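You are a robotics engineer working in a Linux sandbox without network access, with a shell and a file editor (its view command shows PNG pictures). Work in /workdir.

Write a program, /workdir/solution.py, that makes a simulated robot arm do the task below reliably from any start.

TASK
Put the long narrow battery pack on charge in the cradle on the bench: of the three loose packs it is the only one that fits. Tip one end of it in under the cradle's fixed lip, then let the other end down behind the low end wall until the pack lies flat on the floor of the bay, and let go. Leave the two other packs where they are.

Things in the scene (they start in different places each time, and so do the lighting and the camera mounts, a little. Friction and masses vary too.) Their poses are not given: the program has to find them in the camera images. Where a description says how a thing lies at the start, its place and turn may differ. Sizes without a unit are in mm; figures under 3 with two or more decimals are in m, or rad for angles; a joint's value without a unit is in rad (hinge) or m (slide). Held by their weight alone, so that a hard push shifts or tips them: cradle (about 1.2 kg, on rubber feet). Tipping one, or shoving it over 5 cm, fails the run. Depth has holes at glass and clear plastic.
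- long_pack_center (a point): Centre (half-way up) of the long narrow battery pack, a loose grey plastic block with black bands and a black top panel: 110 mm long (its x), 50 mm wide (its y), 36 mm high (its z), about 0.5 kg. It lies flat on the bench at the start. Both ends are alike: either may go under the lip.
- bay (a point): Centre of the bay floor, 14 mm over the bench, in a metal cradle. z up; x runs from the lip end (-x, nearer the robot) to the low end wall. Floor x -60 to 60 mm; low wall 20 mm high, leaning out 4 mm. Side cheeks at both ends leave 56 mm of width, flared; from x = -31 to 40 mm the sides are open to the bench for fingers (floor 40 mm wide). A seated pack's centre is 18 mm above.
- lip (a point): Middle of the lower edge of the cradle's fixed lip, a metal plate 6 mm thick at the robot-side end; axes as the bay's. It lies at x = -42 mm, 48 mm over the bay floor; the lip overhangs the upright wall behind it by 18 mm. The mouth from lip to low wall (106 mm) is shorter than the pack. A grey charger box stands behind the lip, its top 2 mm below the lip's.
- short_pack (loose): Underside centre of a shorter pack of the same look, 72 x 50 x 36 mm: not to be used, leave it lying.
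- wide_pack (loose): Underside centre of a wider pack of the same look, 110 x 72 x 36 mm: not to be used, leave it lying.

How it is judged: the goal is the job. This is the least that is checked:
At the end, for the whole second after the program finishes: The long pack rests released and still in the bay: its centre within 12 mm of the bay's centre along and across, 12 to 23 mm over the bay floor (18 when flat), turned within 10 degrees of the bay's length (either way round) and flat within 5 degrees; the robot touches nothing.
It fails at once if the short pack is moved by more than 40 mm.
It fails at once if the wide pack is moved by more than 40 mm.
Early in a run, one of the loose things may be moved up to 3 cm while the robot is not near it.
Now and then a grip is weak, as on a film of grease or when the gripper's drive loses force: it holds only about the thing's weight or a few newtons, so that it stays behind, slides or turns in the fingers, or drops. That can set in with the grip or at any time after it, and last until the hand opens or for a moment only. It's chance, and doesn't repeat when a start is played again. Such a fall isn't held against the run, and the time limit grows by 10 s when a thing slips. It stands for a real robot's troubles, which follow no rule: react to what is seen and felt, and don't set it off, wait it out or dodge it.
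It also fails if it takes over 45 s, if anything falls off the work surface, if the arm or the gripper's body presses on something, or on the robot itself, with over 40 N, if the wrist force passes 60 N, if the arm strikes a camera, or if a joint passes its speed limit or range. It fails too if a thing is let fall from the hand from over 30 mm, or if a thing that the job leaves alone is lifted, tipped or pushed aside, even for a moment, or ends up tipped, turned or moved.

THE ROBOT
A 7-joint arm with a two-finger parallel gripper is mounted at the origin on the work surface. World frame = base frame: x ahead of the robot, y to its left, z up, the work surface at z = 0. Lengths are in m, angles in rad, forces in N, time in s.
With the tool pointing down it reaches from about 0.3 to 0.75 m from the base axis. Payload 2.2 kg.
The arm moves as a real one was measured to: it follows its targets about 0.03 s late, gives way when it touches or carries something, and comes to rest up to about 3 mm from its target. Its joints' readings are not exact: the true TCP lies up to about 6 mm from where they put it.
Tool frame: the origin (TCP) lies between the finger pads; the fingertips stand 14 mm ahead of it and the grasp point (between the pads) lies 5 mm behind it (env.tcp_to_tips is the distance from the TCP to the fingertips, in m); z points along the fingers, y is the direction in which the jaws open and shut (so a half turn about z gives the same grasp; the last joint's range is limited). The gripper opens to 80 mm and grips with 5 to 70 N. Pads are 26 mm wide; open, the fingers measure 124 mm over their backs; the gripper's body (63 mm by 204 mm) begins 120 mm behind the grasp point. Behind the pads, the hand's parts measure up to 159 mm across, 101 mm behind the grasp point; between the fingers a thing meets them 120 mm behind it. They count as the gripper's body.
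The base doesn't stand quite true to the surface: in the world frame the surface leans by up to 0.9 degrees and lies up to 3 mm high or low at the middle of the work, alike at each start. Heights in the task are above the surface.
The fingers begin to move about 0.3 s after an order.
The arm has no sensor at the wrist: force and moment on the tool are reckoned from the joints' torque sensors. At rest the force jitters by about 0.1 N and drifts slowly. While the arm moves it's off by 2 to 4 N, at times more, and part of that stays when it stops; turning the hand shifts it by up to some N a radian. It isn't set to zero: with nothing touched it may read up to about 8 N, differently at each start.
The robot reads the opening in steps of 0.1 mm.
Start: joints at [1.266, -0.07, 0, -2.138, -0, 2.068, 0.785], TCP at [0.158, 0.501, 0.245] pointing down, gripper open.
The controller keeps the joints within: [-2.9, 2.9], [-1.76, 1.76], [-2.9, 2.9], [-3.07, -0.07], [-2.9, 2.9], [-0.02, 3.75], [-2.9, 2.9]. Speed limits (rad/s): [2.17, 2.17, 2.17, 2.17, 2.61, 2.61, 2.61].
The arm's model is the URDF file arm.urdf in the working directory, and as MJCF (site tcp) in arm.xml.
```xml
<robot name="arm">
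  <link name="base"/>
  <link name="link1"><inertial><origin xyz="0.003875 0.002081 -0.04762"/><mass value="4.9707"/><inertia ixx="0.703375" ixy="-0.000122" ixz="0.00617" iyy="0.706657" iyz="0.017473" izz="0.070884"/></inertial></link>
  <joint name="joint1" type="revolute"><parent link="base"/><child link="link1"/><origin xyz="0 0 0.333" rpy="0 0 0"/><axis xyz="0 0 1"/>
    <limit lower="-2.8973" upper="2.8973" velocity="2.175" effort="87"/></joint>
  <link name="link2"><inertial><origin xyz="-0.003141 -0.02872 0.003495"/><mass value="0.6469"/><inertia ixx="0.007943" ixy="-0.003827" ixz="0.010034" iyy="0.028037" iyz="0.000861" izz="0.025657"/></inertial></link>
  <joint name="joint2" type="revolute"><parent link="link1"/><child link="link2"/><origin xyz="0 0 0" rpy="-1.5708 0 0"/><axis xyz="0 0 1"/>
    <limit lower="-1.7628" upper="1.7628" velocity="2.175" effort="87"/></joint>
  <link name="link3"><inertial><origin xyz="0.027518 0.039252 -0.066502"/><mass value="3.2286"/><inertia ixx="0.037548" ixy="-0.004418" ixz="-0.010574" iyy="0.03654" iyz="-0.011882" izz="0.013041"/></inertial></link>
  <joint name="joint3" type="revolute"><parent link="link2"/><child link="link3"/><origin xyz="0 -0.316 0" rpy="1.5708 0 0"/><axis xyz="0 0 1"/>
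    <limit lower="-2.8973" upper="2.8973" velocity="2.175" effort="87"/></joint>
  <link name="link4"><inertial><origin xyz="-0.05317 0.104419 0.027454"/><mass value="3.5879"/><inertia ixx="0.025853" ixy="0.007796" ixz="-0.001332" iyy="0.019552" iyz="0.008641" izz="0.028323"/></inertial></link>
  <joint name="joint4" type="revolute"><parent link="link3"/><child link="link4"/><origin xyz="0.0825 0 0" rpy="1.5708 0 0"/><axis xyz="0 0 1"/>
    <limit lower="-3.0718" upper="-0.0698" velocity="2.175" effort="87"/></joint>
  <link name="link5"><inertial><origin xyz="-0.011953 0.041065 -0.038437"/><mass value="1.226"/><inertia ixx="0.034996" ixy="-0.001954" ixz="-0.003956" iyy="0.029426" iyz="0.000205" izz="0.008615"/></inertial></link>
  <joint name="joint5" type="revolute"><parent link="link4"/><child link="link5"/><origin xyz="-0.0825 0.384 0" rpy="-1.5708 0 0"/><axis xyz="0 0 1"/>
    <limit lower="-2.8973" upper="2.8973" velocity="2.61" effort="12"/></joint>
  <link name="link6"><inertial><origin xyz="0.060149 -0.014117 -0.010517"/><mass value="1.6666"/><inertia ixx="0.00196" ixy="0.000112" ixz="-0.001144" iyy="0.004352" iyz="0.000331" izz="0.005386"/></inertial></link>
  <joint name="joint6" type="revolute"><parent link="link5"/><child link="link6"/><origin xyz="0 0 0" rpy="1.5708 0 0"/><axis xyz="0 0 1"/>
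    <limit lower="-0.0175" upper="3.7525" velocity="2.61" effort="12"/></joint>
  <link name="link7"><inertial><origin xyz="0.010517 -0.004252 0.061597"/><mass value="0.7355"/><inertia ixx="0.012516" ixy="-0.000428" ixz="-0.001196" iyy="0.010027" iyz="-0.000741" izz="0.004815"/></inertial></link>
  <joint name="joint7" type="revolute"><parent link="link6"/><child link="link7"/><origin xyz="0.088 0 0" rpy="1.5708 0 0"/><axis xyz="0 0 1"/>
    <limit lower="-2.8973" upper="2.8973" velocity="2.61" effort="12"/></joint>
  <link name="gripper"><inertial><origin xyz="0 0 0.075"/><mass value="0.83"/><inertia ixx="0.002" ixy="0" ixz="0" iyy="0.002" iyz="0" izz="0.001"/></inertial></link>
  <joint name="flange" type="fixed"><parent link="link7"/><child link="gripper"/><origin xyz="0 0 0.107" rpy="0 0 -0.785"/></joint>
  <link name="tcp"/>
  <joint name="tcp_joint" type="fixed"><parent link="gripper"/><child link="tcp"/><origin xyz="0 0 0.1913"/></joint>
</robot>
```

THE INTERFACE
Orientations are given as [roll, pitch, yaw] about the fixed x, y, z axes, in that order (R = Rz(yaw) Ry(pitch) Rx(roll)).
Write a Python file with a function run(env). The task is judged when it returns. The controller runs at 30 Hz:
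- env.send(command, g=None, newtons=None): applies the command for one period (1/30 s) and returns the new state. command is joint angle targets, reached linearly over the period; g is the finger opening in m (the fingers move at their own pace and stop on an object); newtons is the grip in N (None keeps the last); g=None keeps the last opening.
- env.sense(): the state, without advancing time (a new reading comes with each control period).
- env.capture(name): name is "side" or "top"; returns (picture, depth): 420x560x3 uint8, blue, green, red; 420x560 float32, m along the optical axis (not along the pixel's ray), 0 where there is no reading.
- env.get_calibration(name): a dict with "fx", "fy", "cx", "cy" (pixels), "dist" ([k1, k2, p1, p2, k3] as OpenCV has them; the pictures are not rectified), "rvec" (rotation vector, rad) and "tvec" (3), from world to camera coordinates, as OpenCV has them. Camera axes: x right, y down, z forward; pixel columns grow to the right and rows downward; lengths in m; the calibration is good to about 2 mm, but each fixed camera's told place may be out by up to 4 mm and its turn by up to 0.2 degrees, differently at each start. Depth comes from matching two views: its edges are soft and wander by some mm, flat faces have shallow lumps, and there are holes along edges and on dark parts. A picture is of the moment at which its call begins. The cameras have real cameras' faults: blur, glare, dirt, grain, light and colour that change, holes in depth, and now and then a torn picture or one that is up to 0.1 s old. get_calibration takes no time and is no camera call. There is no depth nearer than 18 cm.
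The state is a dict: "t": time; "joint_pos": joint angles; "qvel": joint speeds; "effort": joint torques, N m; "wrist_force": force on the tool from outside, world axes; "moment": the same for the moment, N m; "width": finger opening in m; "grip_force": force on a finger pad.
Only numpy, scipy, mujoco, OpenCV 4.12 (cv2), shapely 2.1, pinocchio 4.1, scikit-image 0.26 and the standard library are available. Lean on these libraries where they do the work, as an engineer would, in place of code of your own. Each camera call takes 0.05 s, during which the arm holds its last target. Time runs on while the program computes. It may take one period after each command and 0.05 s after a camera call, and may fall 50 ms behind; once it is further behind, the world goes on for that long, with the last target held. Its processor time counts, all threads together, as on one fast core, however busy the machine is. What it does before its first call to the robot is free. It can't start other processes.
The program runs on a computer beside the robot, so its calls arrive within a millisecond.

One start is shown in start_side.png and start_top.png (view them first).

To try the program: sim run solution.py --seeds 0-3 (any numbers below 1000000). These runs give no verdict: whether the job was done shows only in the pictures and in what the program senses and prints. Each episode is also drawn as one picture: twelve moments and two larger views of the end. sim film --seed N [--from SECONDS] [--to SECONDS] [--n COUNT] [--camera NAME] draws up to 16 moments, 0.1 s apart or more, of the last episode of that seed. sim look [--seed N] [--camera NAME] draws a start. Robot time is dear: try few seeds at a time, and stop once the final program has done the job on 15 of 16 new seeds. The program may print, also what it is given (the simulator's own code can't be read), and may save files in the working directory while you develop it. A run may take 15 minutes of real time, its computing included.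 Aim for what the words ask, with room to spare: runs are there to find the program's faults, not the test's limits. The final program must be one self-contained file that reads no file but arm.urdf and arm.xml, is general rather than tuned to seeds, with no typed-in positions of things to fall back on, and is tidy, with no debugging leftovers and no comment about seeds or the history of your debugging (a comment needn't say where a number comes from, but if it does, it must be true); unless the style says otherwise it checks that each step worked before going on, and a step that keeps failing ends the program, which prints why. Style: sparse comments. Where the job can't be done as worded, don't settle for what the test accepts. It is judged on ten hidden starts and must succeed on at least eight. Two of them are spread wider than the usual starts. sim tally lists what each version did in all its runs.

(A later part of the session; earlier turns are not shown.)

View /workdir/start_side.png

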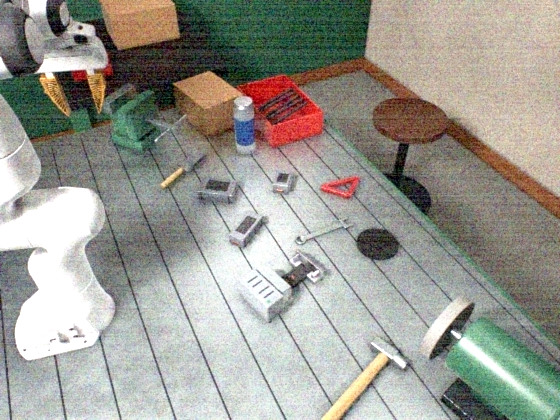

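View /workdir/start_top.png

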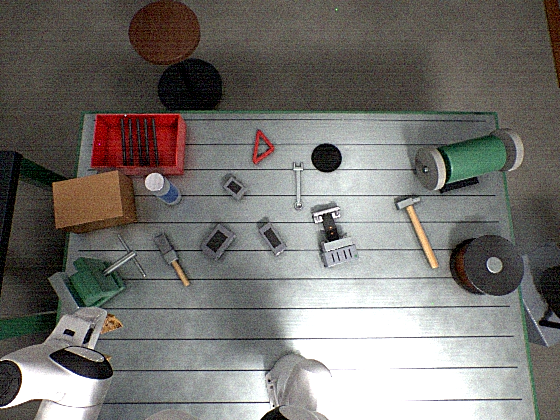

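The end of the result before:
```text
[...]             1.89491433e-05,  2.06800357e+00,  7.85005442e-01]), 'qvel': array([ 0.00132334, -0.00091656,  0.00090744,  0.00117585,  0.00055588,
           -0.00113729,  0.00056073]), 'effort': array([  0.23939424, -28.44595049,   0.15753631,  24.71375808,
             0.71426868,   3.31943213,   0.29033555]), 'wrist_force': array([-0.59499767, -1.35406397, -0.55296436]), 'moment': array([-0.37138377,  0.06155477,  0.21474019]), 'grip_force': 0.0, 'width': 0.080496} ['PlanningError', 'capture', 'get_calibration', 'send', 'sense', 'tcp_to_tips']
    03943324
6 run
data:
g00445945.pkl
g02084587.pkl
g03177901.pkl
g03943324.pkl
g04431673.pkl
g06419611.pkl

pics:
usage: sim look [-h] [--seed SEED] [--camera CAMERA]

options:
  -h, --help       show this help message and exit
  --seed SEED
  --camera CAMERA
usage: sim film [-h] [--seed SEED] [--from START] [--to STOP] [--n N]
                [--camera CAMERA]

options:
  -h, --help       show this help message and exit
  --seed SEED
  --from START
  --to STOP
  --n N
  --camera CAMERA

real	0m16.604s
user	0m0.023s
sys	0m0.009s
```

```bash
cd /workdir; i=0; for k in 03177901 06419611 02084587 04431673 00445945 03943324; do mv data/g$k.pkl data/s$i.pkl; i=$((i+1)); done
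cat > dev/v1.py <<'E'
import numpy as np,pickle,cv2,warnings
warnings.simplefilter('ignore')
def cloud(c,d):
    K=np.array([[c['fx'],0,c['cx']],[0,c['fy'],c['cy']],[0,0,1]])
    u,v=np.meshgrid(np.arange(560.),np.arange(420.))
    r=cv2.undistortPoints(np.stack([u,v],-1).reshape(-1,1,2),K,c['dist']).reshape(420,560,2)
    P=np.dstack([r,np.ones((420,560))])*d[...,None]
    R=cv2.Rodrigues(c['rvec'])[0]
    return (P-c['tvec'])@R
if __name__=='__main__':
  for s in range(6):
    D=pickle.load(open(f'data/s{s}.pkl','rb'));rows=[]
    for n,(x,y) in (('top',(180,150)),('side',(170,160))):
        im=np.mean([a for a,b in D[n]],0).astype(np.uint8)
        d=np.array([b for a,b in D[n]]);d[d==0]=np.nan
        print(n,np.nanmedian(np.nanstd(d,0)[y:y+150,x:x+200]), -cv2.Rodrigues(D['cal'][n]['rvec'])[0].T@D['cal'][n]['tvec'])
        z=cloud(D['cal'][n],np.nanmedian(d,0))[...,2]
        h=cv2.applyColorMap(np.clip((np.nan_to_num(z)+.015)/.09*255,0,255).astype(np.uint8),cv2.COLORMAP_TURBO);h[np.isnan(z)]=0
        rows.append(np.hstack([cv2.resize(a[y:y+170,x:x+210],None,fx=4,fy=4,interpolation=i) for a,i in((im,cv2.INTER_CUBIC),(h,0))]))
    cv2.imwrite(f'pics/v{s}.png',np.vstack(rows))
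E
python dev/v1.py; sim look --seed 1
```

View /workdir/pics/v0.png

View /workdir/pics/v1.png

```text
top 0.0023540577 [0.30551028 0.03693833 1.18209187]
side 0.0030199338 [ 0.13797671 -0.77595225  0.95438564]
top 0.0024147127 [0.29018697 0.04684883 1.20450264]
side 0.0029949443 [ 0.13730502 -0.76135711  0.96849607]
top 0.002443533 [0.29982306 0.06477339 1.20762829]
side 0.0030331402 [ 0.1327493  -0.75856982  0.98983063]
top 0.002407641 [0.31306675 0.04785662 1.20920142]
side 0.0030318869 [ 0.11757329 -0.75401689  0.95378391]
top 0.002445829 [0.29077748 0.03405401 1.20882642]
side 0.0029111616 [ 0.15284161 -0.78775124  0.98329383]
top 0.002404259 [0.29921306 0.05930912 1.1959152 ]
side 0.0031339086 [ 0.12137574 -0.76445457  0.9726389 ]
picture: /workdir/pics/look_1.png
```

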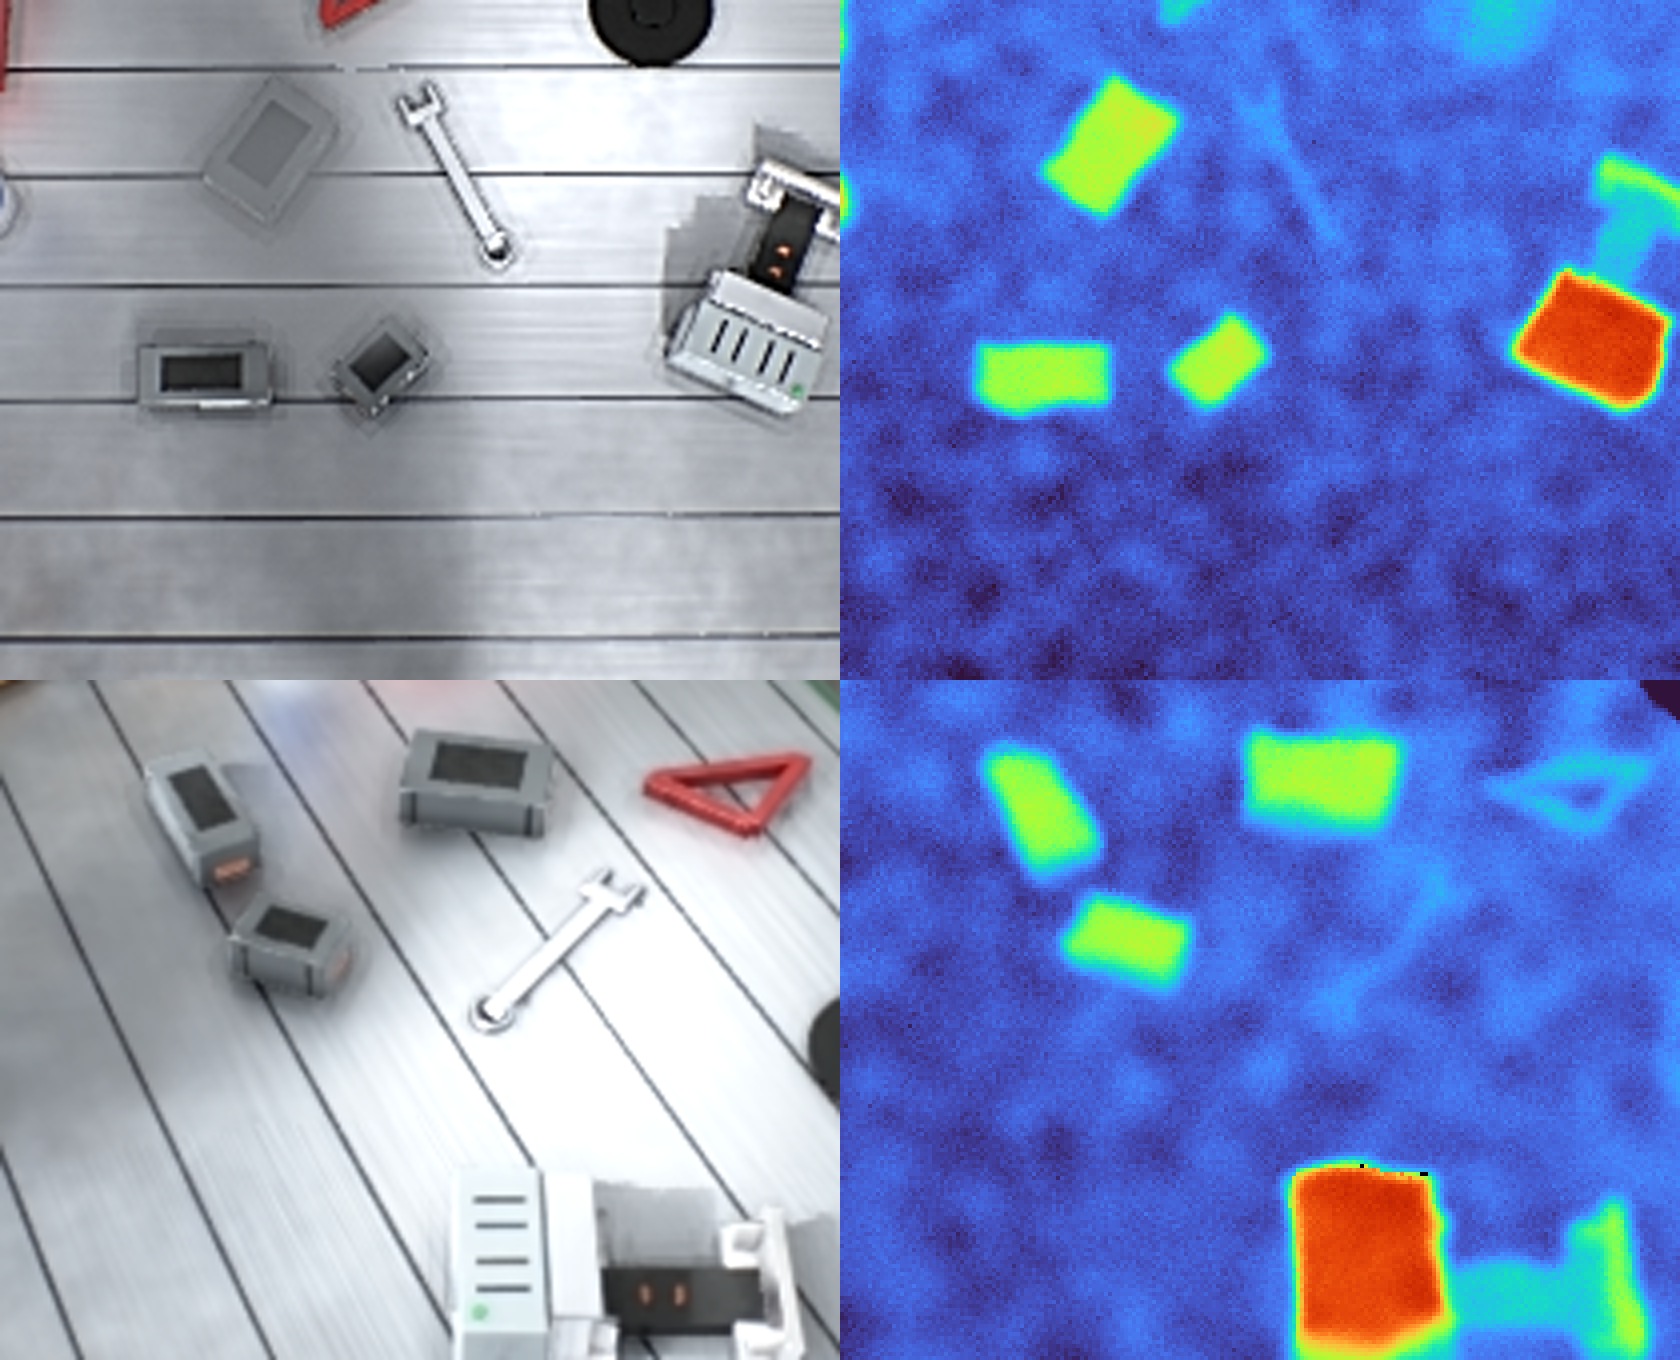

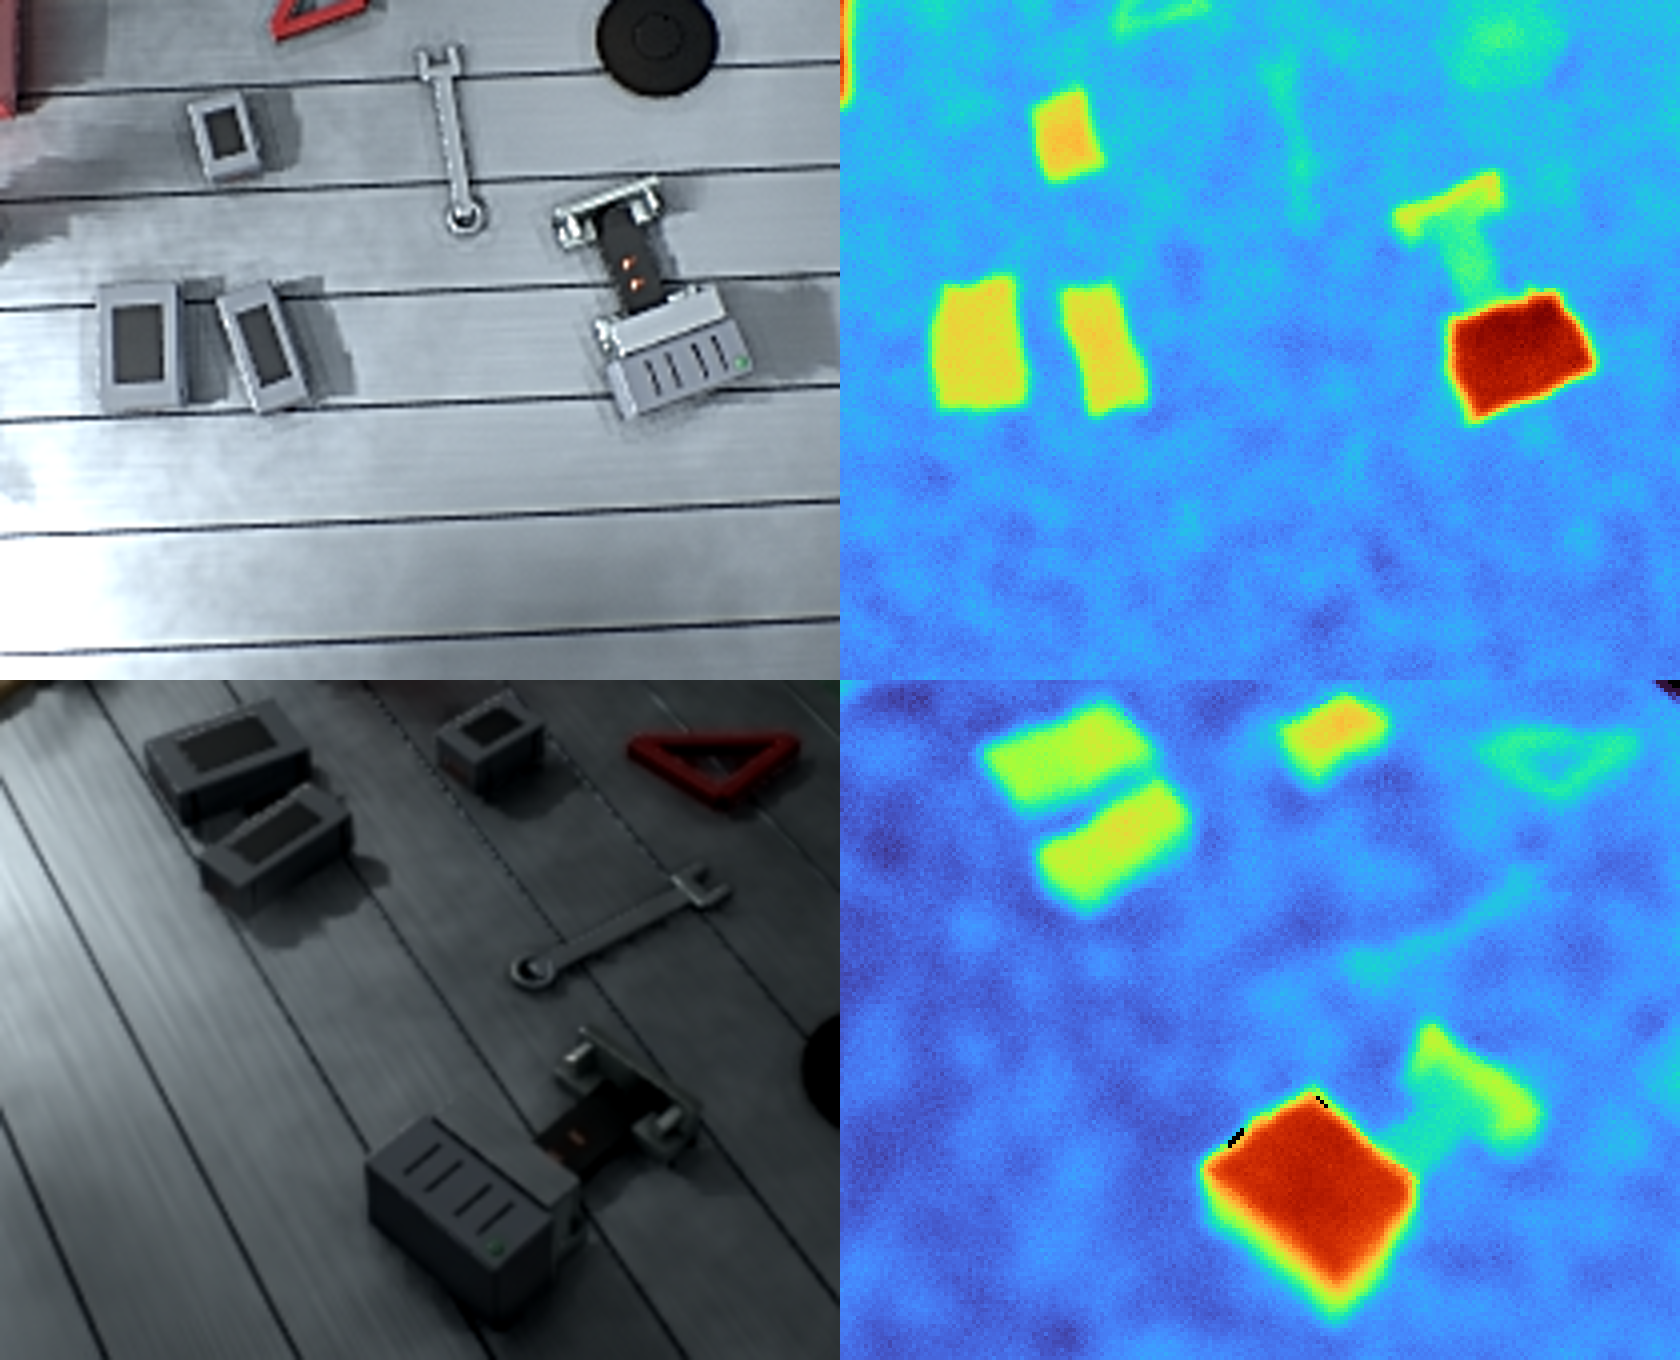

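View /workdir/pics/look_1.png

```bash
cd /workdir; cat > dev/v2.py <<'E'
from v1 import *
from scipy import ndimage as ni
def plane(P):
    m=(P[...,0]>.2)&(P[...,0]<.8)&(abs(P[...,1])<.45)&(abs(P[...,2])<.03)
    p=P[m];k=np.ones(len(p),bool)
    for t in(.012,.006,.004,.004):
        A=np.c_[p[:,:2],np.ones(len(p))];w=np.linalg.lstsq(A[k],p[k,2],rcond=None)[0];k=abs(A@w-p[:,2])<t
    return w
tiles=[]
for s in range(6):
    D=pickle.load(open(f'data/s{s}.pkl','rb'));row=[]
    for n in('top','side'):
        c=D['cal'][n];K=np.array([[c['fx'],0,c['cx']],[0,c['fy'],c['cy']],[0,0,1]])
        im=np.mean([a for a,b in D[n]],0).astype(np.float32)
        d=np.array([b for a,b in D[n]]);d[d==0]=np.nan
        P=cloud(c,np.nanmedian(d,0));w=plane(P);h=P[...,2]-P[...,:2]@w[:2]-w[2]
        print(s,n,'tilt',np.degrees(w[:2]).round(2),'z mid',round(1e3*(w[0]*.5+w[2]),1))
        ws=(P[...,0]>.25)&(P[...,0]<.8)&(abs(P[...,1])<.42)
        for lo,hi in((.025,.048),(.055,.08)):
          L,N=ni.label(ni.binary_opening((h>lo)&(h<hi)&ws,iterations=2))
          for i in range(1,N+1):
            r=cv2.minAreaRect((P[L==i][:,:2]*1000).astype(np.float32))
            if min(r[1])>35:
                print('   ',np.round(r[0],1),np.round(r[1]),round(r[2],1),round(np.median(h[L==i])*1e3,1))
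                if lo>.05 and n=='top' and 90<max(r[1])<135 and min(r[1])>60: cc=np.array([*r[0],30])/1000+[.04,0,0]
        uv=cv2.projectPoints(cc[None],c['rvec'],c['tvec'],K,c['dist'])[0].ravel()
        t=cv2.getRectSubPix(im,(90,90) if n=='top' else (110,110),tuple(uv));t=(t/np.percentile(t,99)).clip(0,1)**.8*255
        row.append(cv2.resize(t,(500,500),interpolation=cv2.INTER_CUBIC))
    tiles.append(np.hstack(row))
cv2.imwrite('pics/c.png',np.vstack([np.hstack(tiles[i:i+2]) for i in(0,2,4)]))
E
python dev/v2.py
```

View /workdir/pics/c.png

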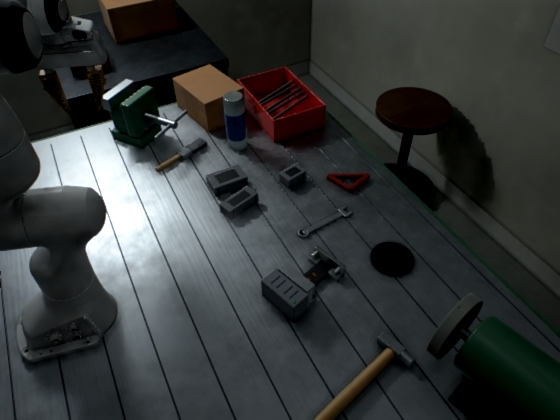

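```text
0 top tilt [ 0.75 -0.13] z mid -5.6
    [644.1 158.9] [ 71. 110.] 51.8 35.4
    [455.2  62.1] [49. 70.] 44.7 37.1
    [442.  210.7] [ 54. 105.] 1.5 35.2
    [ 468.6 -252.7] [111.  83.] 65.4 66.7
0 side tilt [ 0.56 -0.07] z mid -5.1
    [641.1 154.1] [ 87. 106.] 62.3 33.0
    [439.1 214.7] [115.  48.] 86.5 33.5
    [446.8  62.1] [52. 75.] 47.0 34.1
    [ 465.2 -251.6] [118.  77.] 67.1 65.7
1 top tilt [ 0.71 -0.  ] z mid 4.5
    [660.2 209.8] [71. 49.] 16.1 34.5
    [473.9 288.8] [108.  75.] 8.3 34.7
    [468.4 178.3] [104.  49.] 17.6 34.5
    [ 446.6 -173.2] [ 76. 108.] 17.2 65.9
1 side tilt [ 0.69 -0.25] z mid -0.7
    [665.9 200.1] [74. 55.] 10.9 36.1
    [478.6 269.9] [110.  74.] 2.0 32.2
    [475.  170.7] [123.  60.] 21.7 34.8
    [ 418.  -204.9] [ 37. 109.] 38.8 35.4
    [ 451.1 -185.9] [ 82. 108.] 17.8 65.9
2 top tilt [ 0.94 -0.22] z mid -2.0
    [635.5 182.5] [50. 72.] 50.9 33.8
    [490.6  88.1] [113.  71.] 17.3 36.0
    [385.3 376.5] [104.  50.] 47.9 36.4
    [ 509.4 -173.1] [106.  77.] 69.5 66.3
2 side tilt [ 1.04 -0.14] z mid -0.6
    [382.9 381.2] [110.  58.] 42.7 34.6
    [635.6 184.9] [65. 68.] 51.3 33.3
    [490.   91.9] [112.  85.] 16.6 35.3
    [ 508.1 -169.2] [118.  80.] 73.7 66.1
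3 top tilt [ 0.79 -0.31] z mid 8.8
    [688.3 141.4] [108.  50.] 1.2 32.9
    [452.2 231.5] [75. 50.] 16.5 36.5
    [401.6  95.5] [103.  64.] 38.1 35.0
    [ 435.1 -142.1] [ 78. 110.] 4.5 66.0
3 side tilt [ 0.88 -0.43] z mid -7.6
    [701.3 149.5] [110.  59.] 3.4 34.6
    [454.5 240.5] [76. 67.] 10.9 35.0
    [406.7 100.9] [120.  76.] 40.0 34.7
    [ 438.4 -141.8] [ 83. 116.] 3.5 65.8
4 top tilt [ 0.76 -0.27] z mid 1.4
    [768.4 210.1] [48. 63.] 76.6 34.4
    [562.6  85.5] [110.  51.] 69.2 34.5
    [503.7 276.7] [ 71. 106.] 73.2 36.5
    [ 586.  -178.1] [101.  82.] 67.4 64.5
4 side tilt [ 0.64 -0.07] z mid 0.2
    [765.4 207.6] [45. 73.] 69.9 29.9
    [499.8 278.1] [ 85. 112.] 83.0 34.1
    [559.2  83.4] [113.  42.] 73.0 32.9
    [ 587.4 -183.2] [109.  78.] 66.1 66.4
5 top tilt [ 0.78 -0.21] z mid -2.7
    [665.3 186.5] [111.  66.] 15.3 35.5
    [492.4 178.2] [ 52. 106.] 40.0 35.3
    [447.6  66.4] [46. 74.] 79.1 34.9
    [ 454.7 -219.3] [109.  77.] 75.5 65.7
5 side tilt [ 0.84 -0.11] z mid -3.2
    [668.4 191.2] [120.  75.] 15.7 34.5
    [494.8 188. ] [ 63. 113.] 40.7 34.6
    [450.3  68.6] [54. 73.] 79.5 32.9
    [ 457.  -218.8] [112.  82.] 76.6 66.3
[ WARN:0@1.363] global loadsave.cpp:1063 imwrite_ Unsupported depth image for selected encoder is fallbacked to CV_8U.
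```

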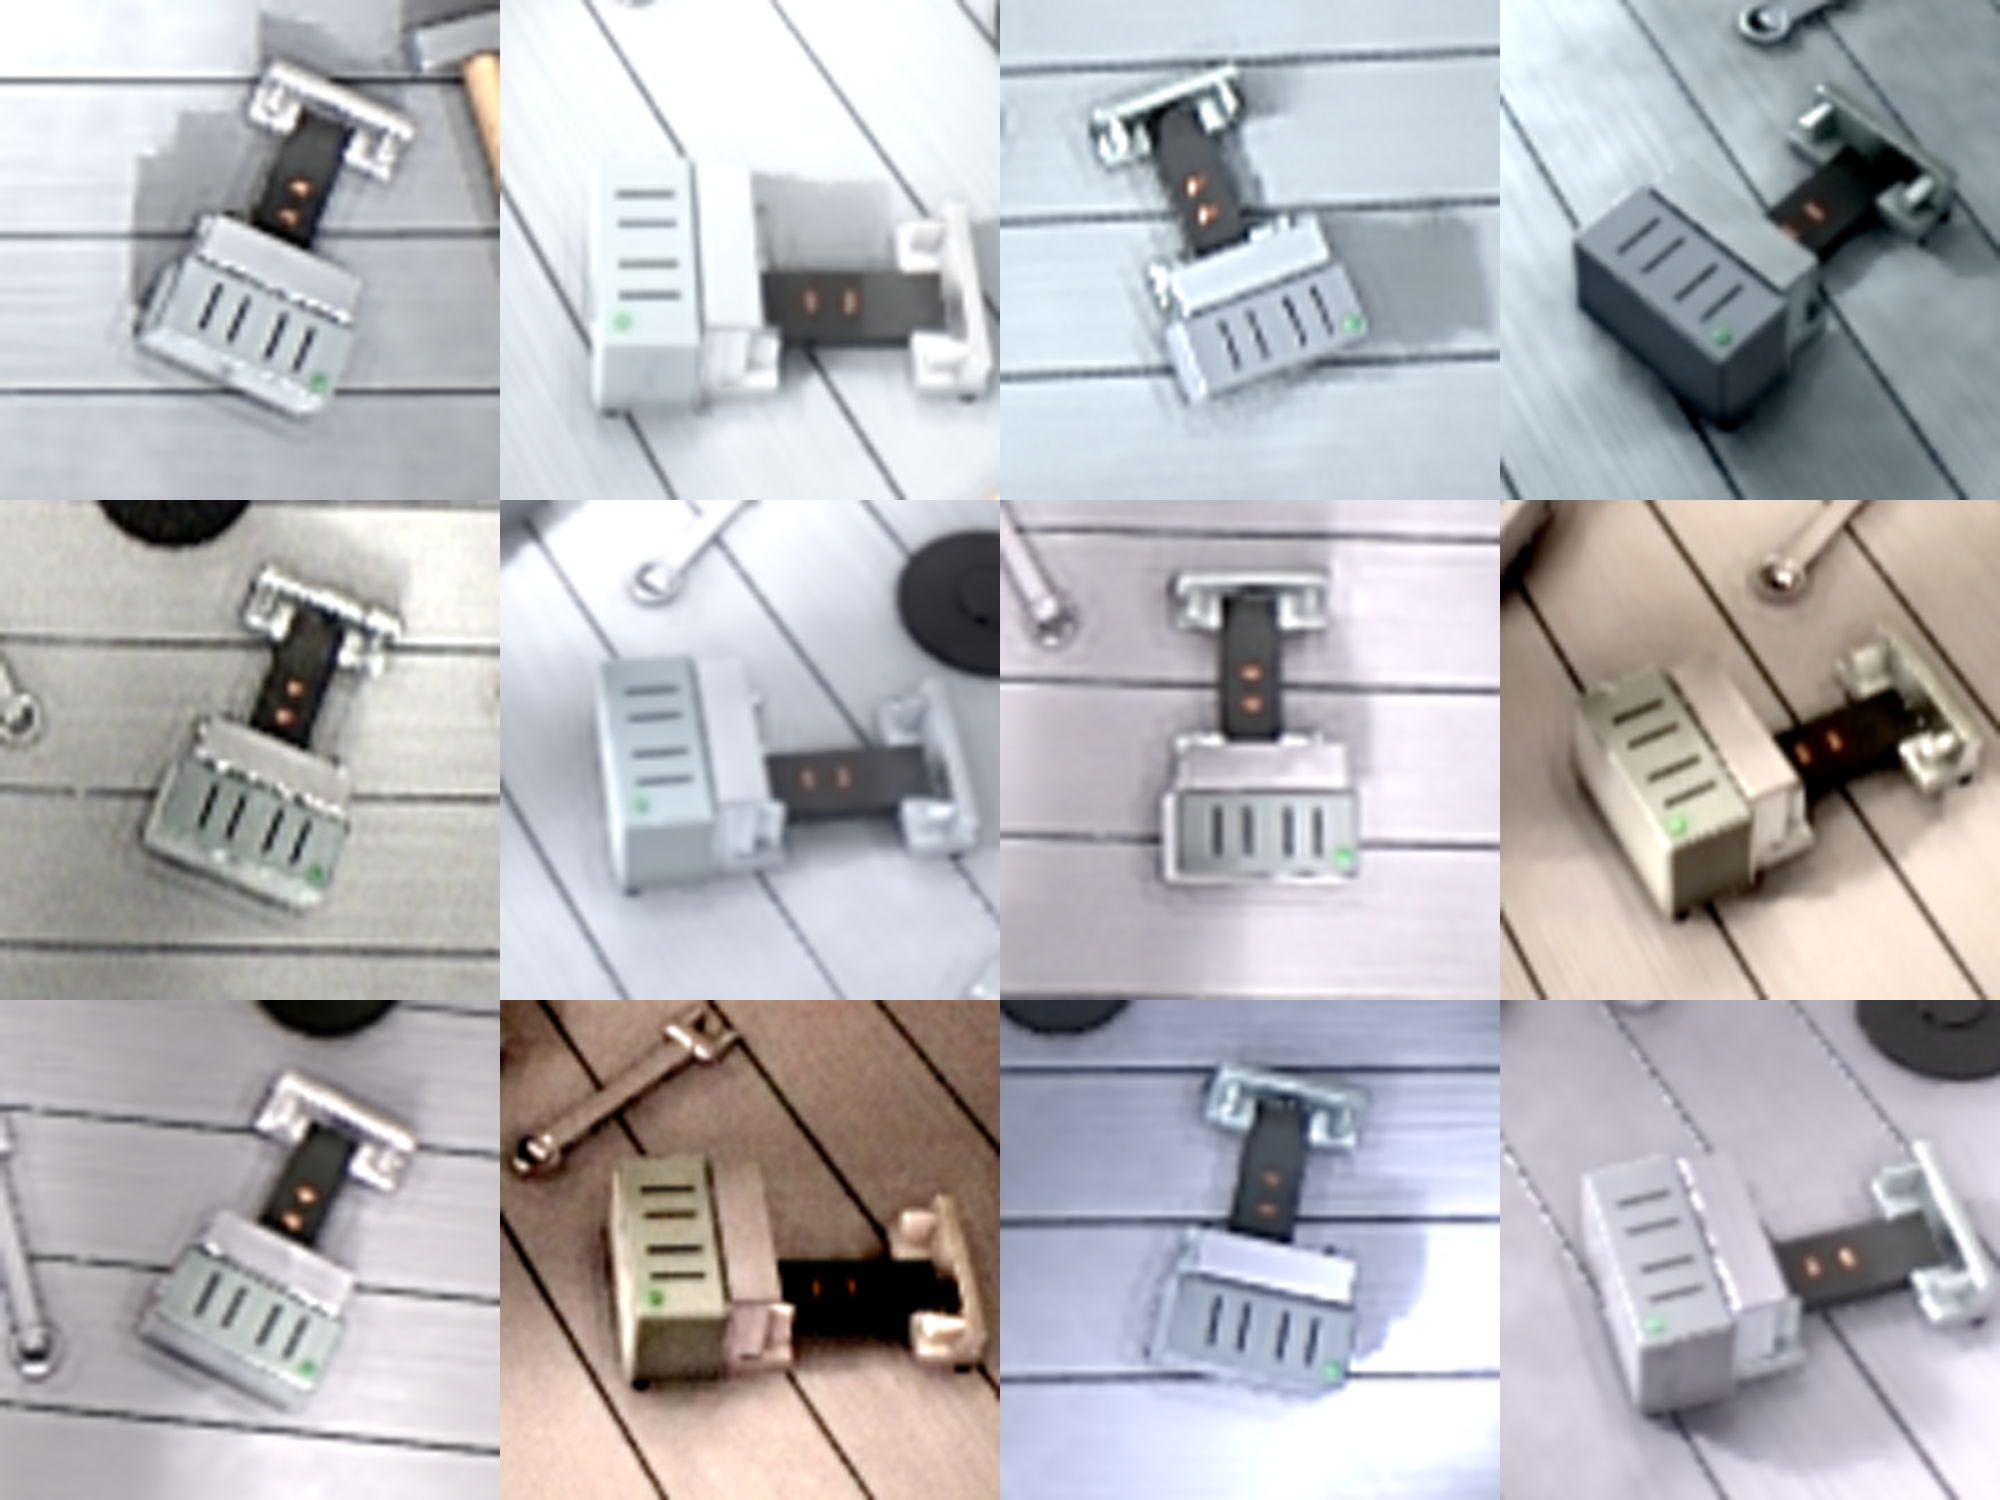

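```bash
cd /workdir; cat > dev/v3.py <<'E'
from v1 import *
from scipy import ndimage as ni, optimize as op
def plane(P):
    m=(P[...,0]>.2)&(P[...,0]<.8)&(abs(P[...,1])<.45)&(abs(P[...,2])<.03)
    p=P[m];k=np.ones(len(p),bool)
    for t in(.012,.006,.004,.004):
        A=np.c_[p[:,:2],np.ones(len(p))];w=np.linalg.lstsq(A[k],p[k,2],rcond=None)[0];k=abs(A@w-p[:,2])<t
    return w
W=np.array([.0136,-.0033,-6.8-.5])
def samp(im,c,pose,pts):
    K=np.array([[c['fx'],0,c['cx']],[0,c['fy'],c['cy']],[0,0,1]])
    a=np.radians(pose[2]);p=pts.reshape(-1,3)
    q=np.c_[pose[0]+p[:,0]*np.cos(a)-p[:,1]*np.sin(a),pose[1]+p[:,0]*np.sin(a)+p[:,1]*np.cos(a),p[:,2]]
    q[:,:2]-=q[:,2:]*W[:2];q[:,2]+=q[:,:2]@W[:2]+W[2]
    uv=cv2.projectPoints(q/1000,c['rvec'],c['tvec'],K,c['dist'])[0].reshape(*pts.shape[:2],2).astype(np.float32)
    return cv2.remap(im,uv,None,cv2.INTER_CUBIC)
def grid(x0,x1,y0,y1,z,s):
    X,Y=np.meshgrid(np.arange(x0,x1+1e-6,s),np.arange(y0,y1+1e-6,s));return np.dstack([X,Y,X*0+z])
sg=lambda x:1/(1+np.exp(-x))
G=grid(-22,22,-34,34,66,1.)
def T(a,b,l): return sum(np.exp(-(G[...,1]-y)**2/8) for y in(-b,-a,a,b))*sg(l-abs(G[...,0]))
ncc=lambda a,b:np.corrcoef(a.ravel(),b.ravel())[0,1]
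out={};pk={}
for s in range(6):
    D=pickle.load(open(f'data/s{s}.pkl','rb'))
    for n in('top','side'):
        c=D['cal'][n];C=-cv2.Rodrigues(c['rvec'])[0].T@c['tvec']
        im=np.mean([a for a,b in D[n]],0).astype(np.float32);g=im.mean(2)
        d=np.array([b for a,b in D[n]]);d[d==0]=np.nan;d=np.nanmedian(d,0)
        if n=='top':
          w=plane(cloud(c,d));P=cloud(c,d*C[2]/(C[2]-w[0]*.5-w[2]));w=plane(P);h=P[...,2]-P[...,:2]@w[:2]-w[2]
          ws=(P[...,0]>.25)&(P[...,0]<.8)&(abs(P[...,1])<.45)
          for lo,hi in((.025,.048),(.055,.08)):
           L,N=ni.label(ni.binary_opening((h>lo)&(h<hi)&ws,iterations=2))
           for i in range(1,N+1):
            r=cv2.minAreaRect((P[L==i][:,:2]*1000).astype(np.float32))
            if lo>.05 and 90<max(r[1])<135 and min(r[1])>60: p0=np.array([*r[0],(r[2]+45)%90-45])
            if lo<.05 and 95<max(r[1])<120 and 42<min(r[1])<58: k0=np.array([*r[0],r[2]+90*(r[1][0]<r[1][1])])
          p0[:2]-=14*np.array([np.cos(np.radians(p0[2])),np.sin(np.radians(p0[2]))])
        f=lambda p:ncc(samp(g,c,p,G),T(*p[3:]))
        st=min(([*(p0+[i,j,0]),12,28,14] for i in(-6,0,6) for j in range(-8,9,2)),key=f)
        r=op.minimize(f,st,method='Nelder-Mead',options=dict(initial_simplex=np.vstack([st,st+np.eye(6)*1.5])));print(s,n,r.x.round(1),round(r.fun,2),end=' | ')
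        for z in(68,34,14):
            t=samp(im,c,r.x,grid(-40,190,-70,70,z,.25));out.setdefault((n,z),[]).append(t/np.median(t,(0,1))*170)
        H=grid(-44,44,-21,21,36,1.)
        f=lambda p:ncc(samp(g,c,p,H),sg(p[3]-abs(H[...,0]))*sg(p[4]-abs(H[...,1])))
        st=np.array([*k0,33,15]);r=op.minimize(f,st,method='Nelder-Mead',options=dict(initial_simplex=np.vstack([st,st+np.eye(5)*2])));print(r.x.round(1),round(r.fun,2))
        t=samp(im,c,r.x,grid(-70,70,-45,45,36,.5));pk.setdefault(n,[]).append(t/np.median(t,(0,1))*140)
def deco(t):
    t=t.clip(0,255).astype(np.uint8)
    for x in range(-40,190,10):
        cv2.line(t,((x+40)*4,0),((x+40)*4,10),(0,0,255));cv2.putText(t,str(x),((x+40)*4-10,22),0,.35,(0,0,255))
        for y in range(-70,70,10):t[(y+70)*4,(x+40)*4]=(0,0,255)
    return t
cv2.imwrite('pics/c.png',np.vstack([np.hstack([deco(np.mean(out[n,z],0)) for n in('top','side')]) for z in(68,34,14)]))
cv2.imwrite('pics/p.png',np.vstack([np.hstack(pk[n]) for n in pk]).clip(0,255).astype(np.uint8))
E
python dev/v3.py
```

View /workdir/pics/c.png

View /workdir/pics/p.png

```text
0 top [ 455.3 -245.5  -25.6   12.    30.    15. ] -0.95 | [444.4 210.2  91.   34.2  15.2] -0.93
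0 side [ 450.5 -248.2  -25.    11.9   29.8   14.7] -0.98 | [438.8 205.8  91.   33.4  15. ] -0.97
1 top [ 433.4 -179.2   17.7   12.    29.8   15.7] -0.92 | [469.9 177.2  17.9  34.3  14.6] -0.97
1 side [ 435.9 -189.7   17.9   12.    29.8   15.1] -0.97 | [471.1 169.6  17.   34.1  32.5] -0.59
2 top [ 495.3 -167.6  -21.3   12.    30.    14.8] -0.9 | [387.4 376.2  41.7  33.8  15.3] -0.97
2 side [ 494.5 -164.3  -20.9   12.    30.    14.5] -0.93 | [386.3 378.4  42.1  32.5  14.8] -0.99
3 top [ 421.8 -147.     0.9   12.2   30.1   14.7] -0.86 | [694.3 142.7   2.1  33.1  15.2] -0.98
3 side [ 420.9 -147.3    1.9   12.    29.8   14.8] -0.83 | [691.2 139.    2.   33.5  14.7] -1.0
4 top [ 573.6 -174.6  -22.2   12.    30.    14.9] -0.92 | [562.6  87.1  70.4  34.1  15.1] -0.97
4 side [ 574.7 -174.7  -21.5   12.    29.9   14.9] -0.91 | [562.1  86.9  71.   33.8  15.5] -0.99
5 top [ 439.  -215.7  -13.3   11.9   29.9   15. ] -0.94 | [491.9 180.  130.3  34.   15.3] -0.97
5 side [ 441.7 -216.2  -12.7   12.    30.    14.1] -0.92 | [492.4 180.9 130.8  33.6  14.6] -0.98
```

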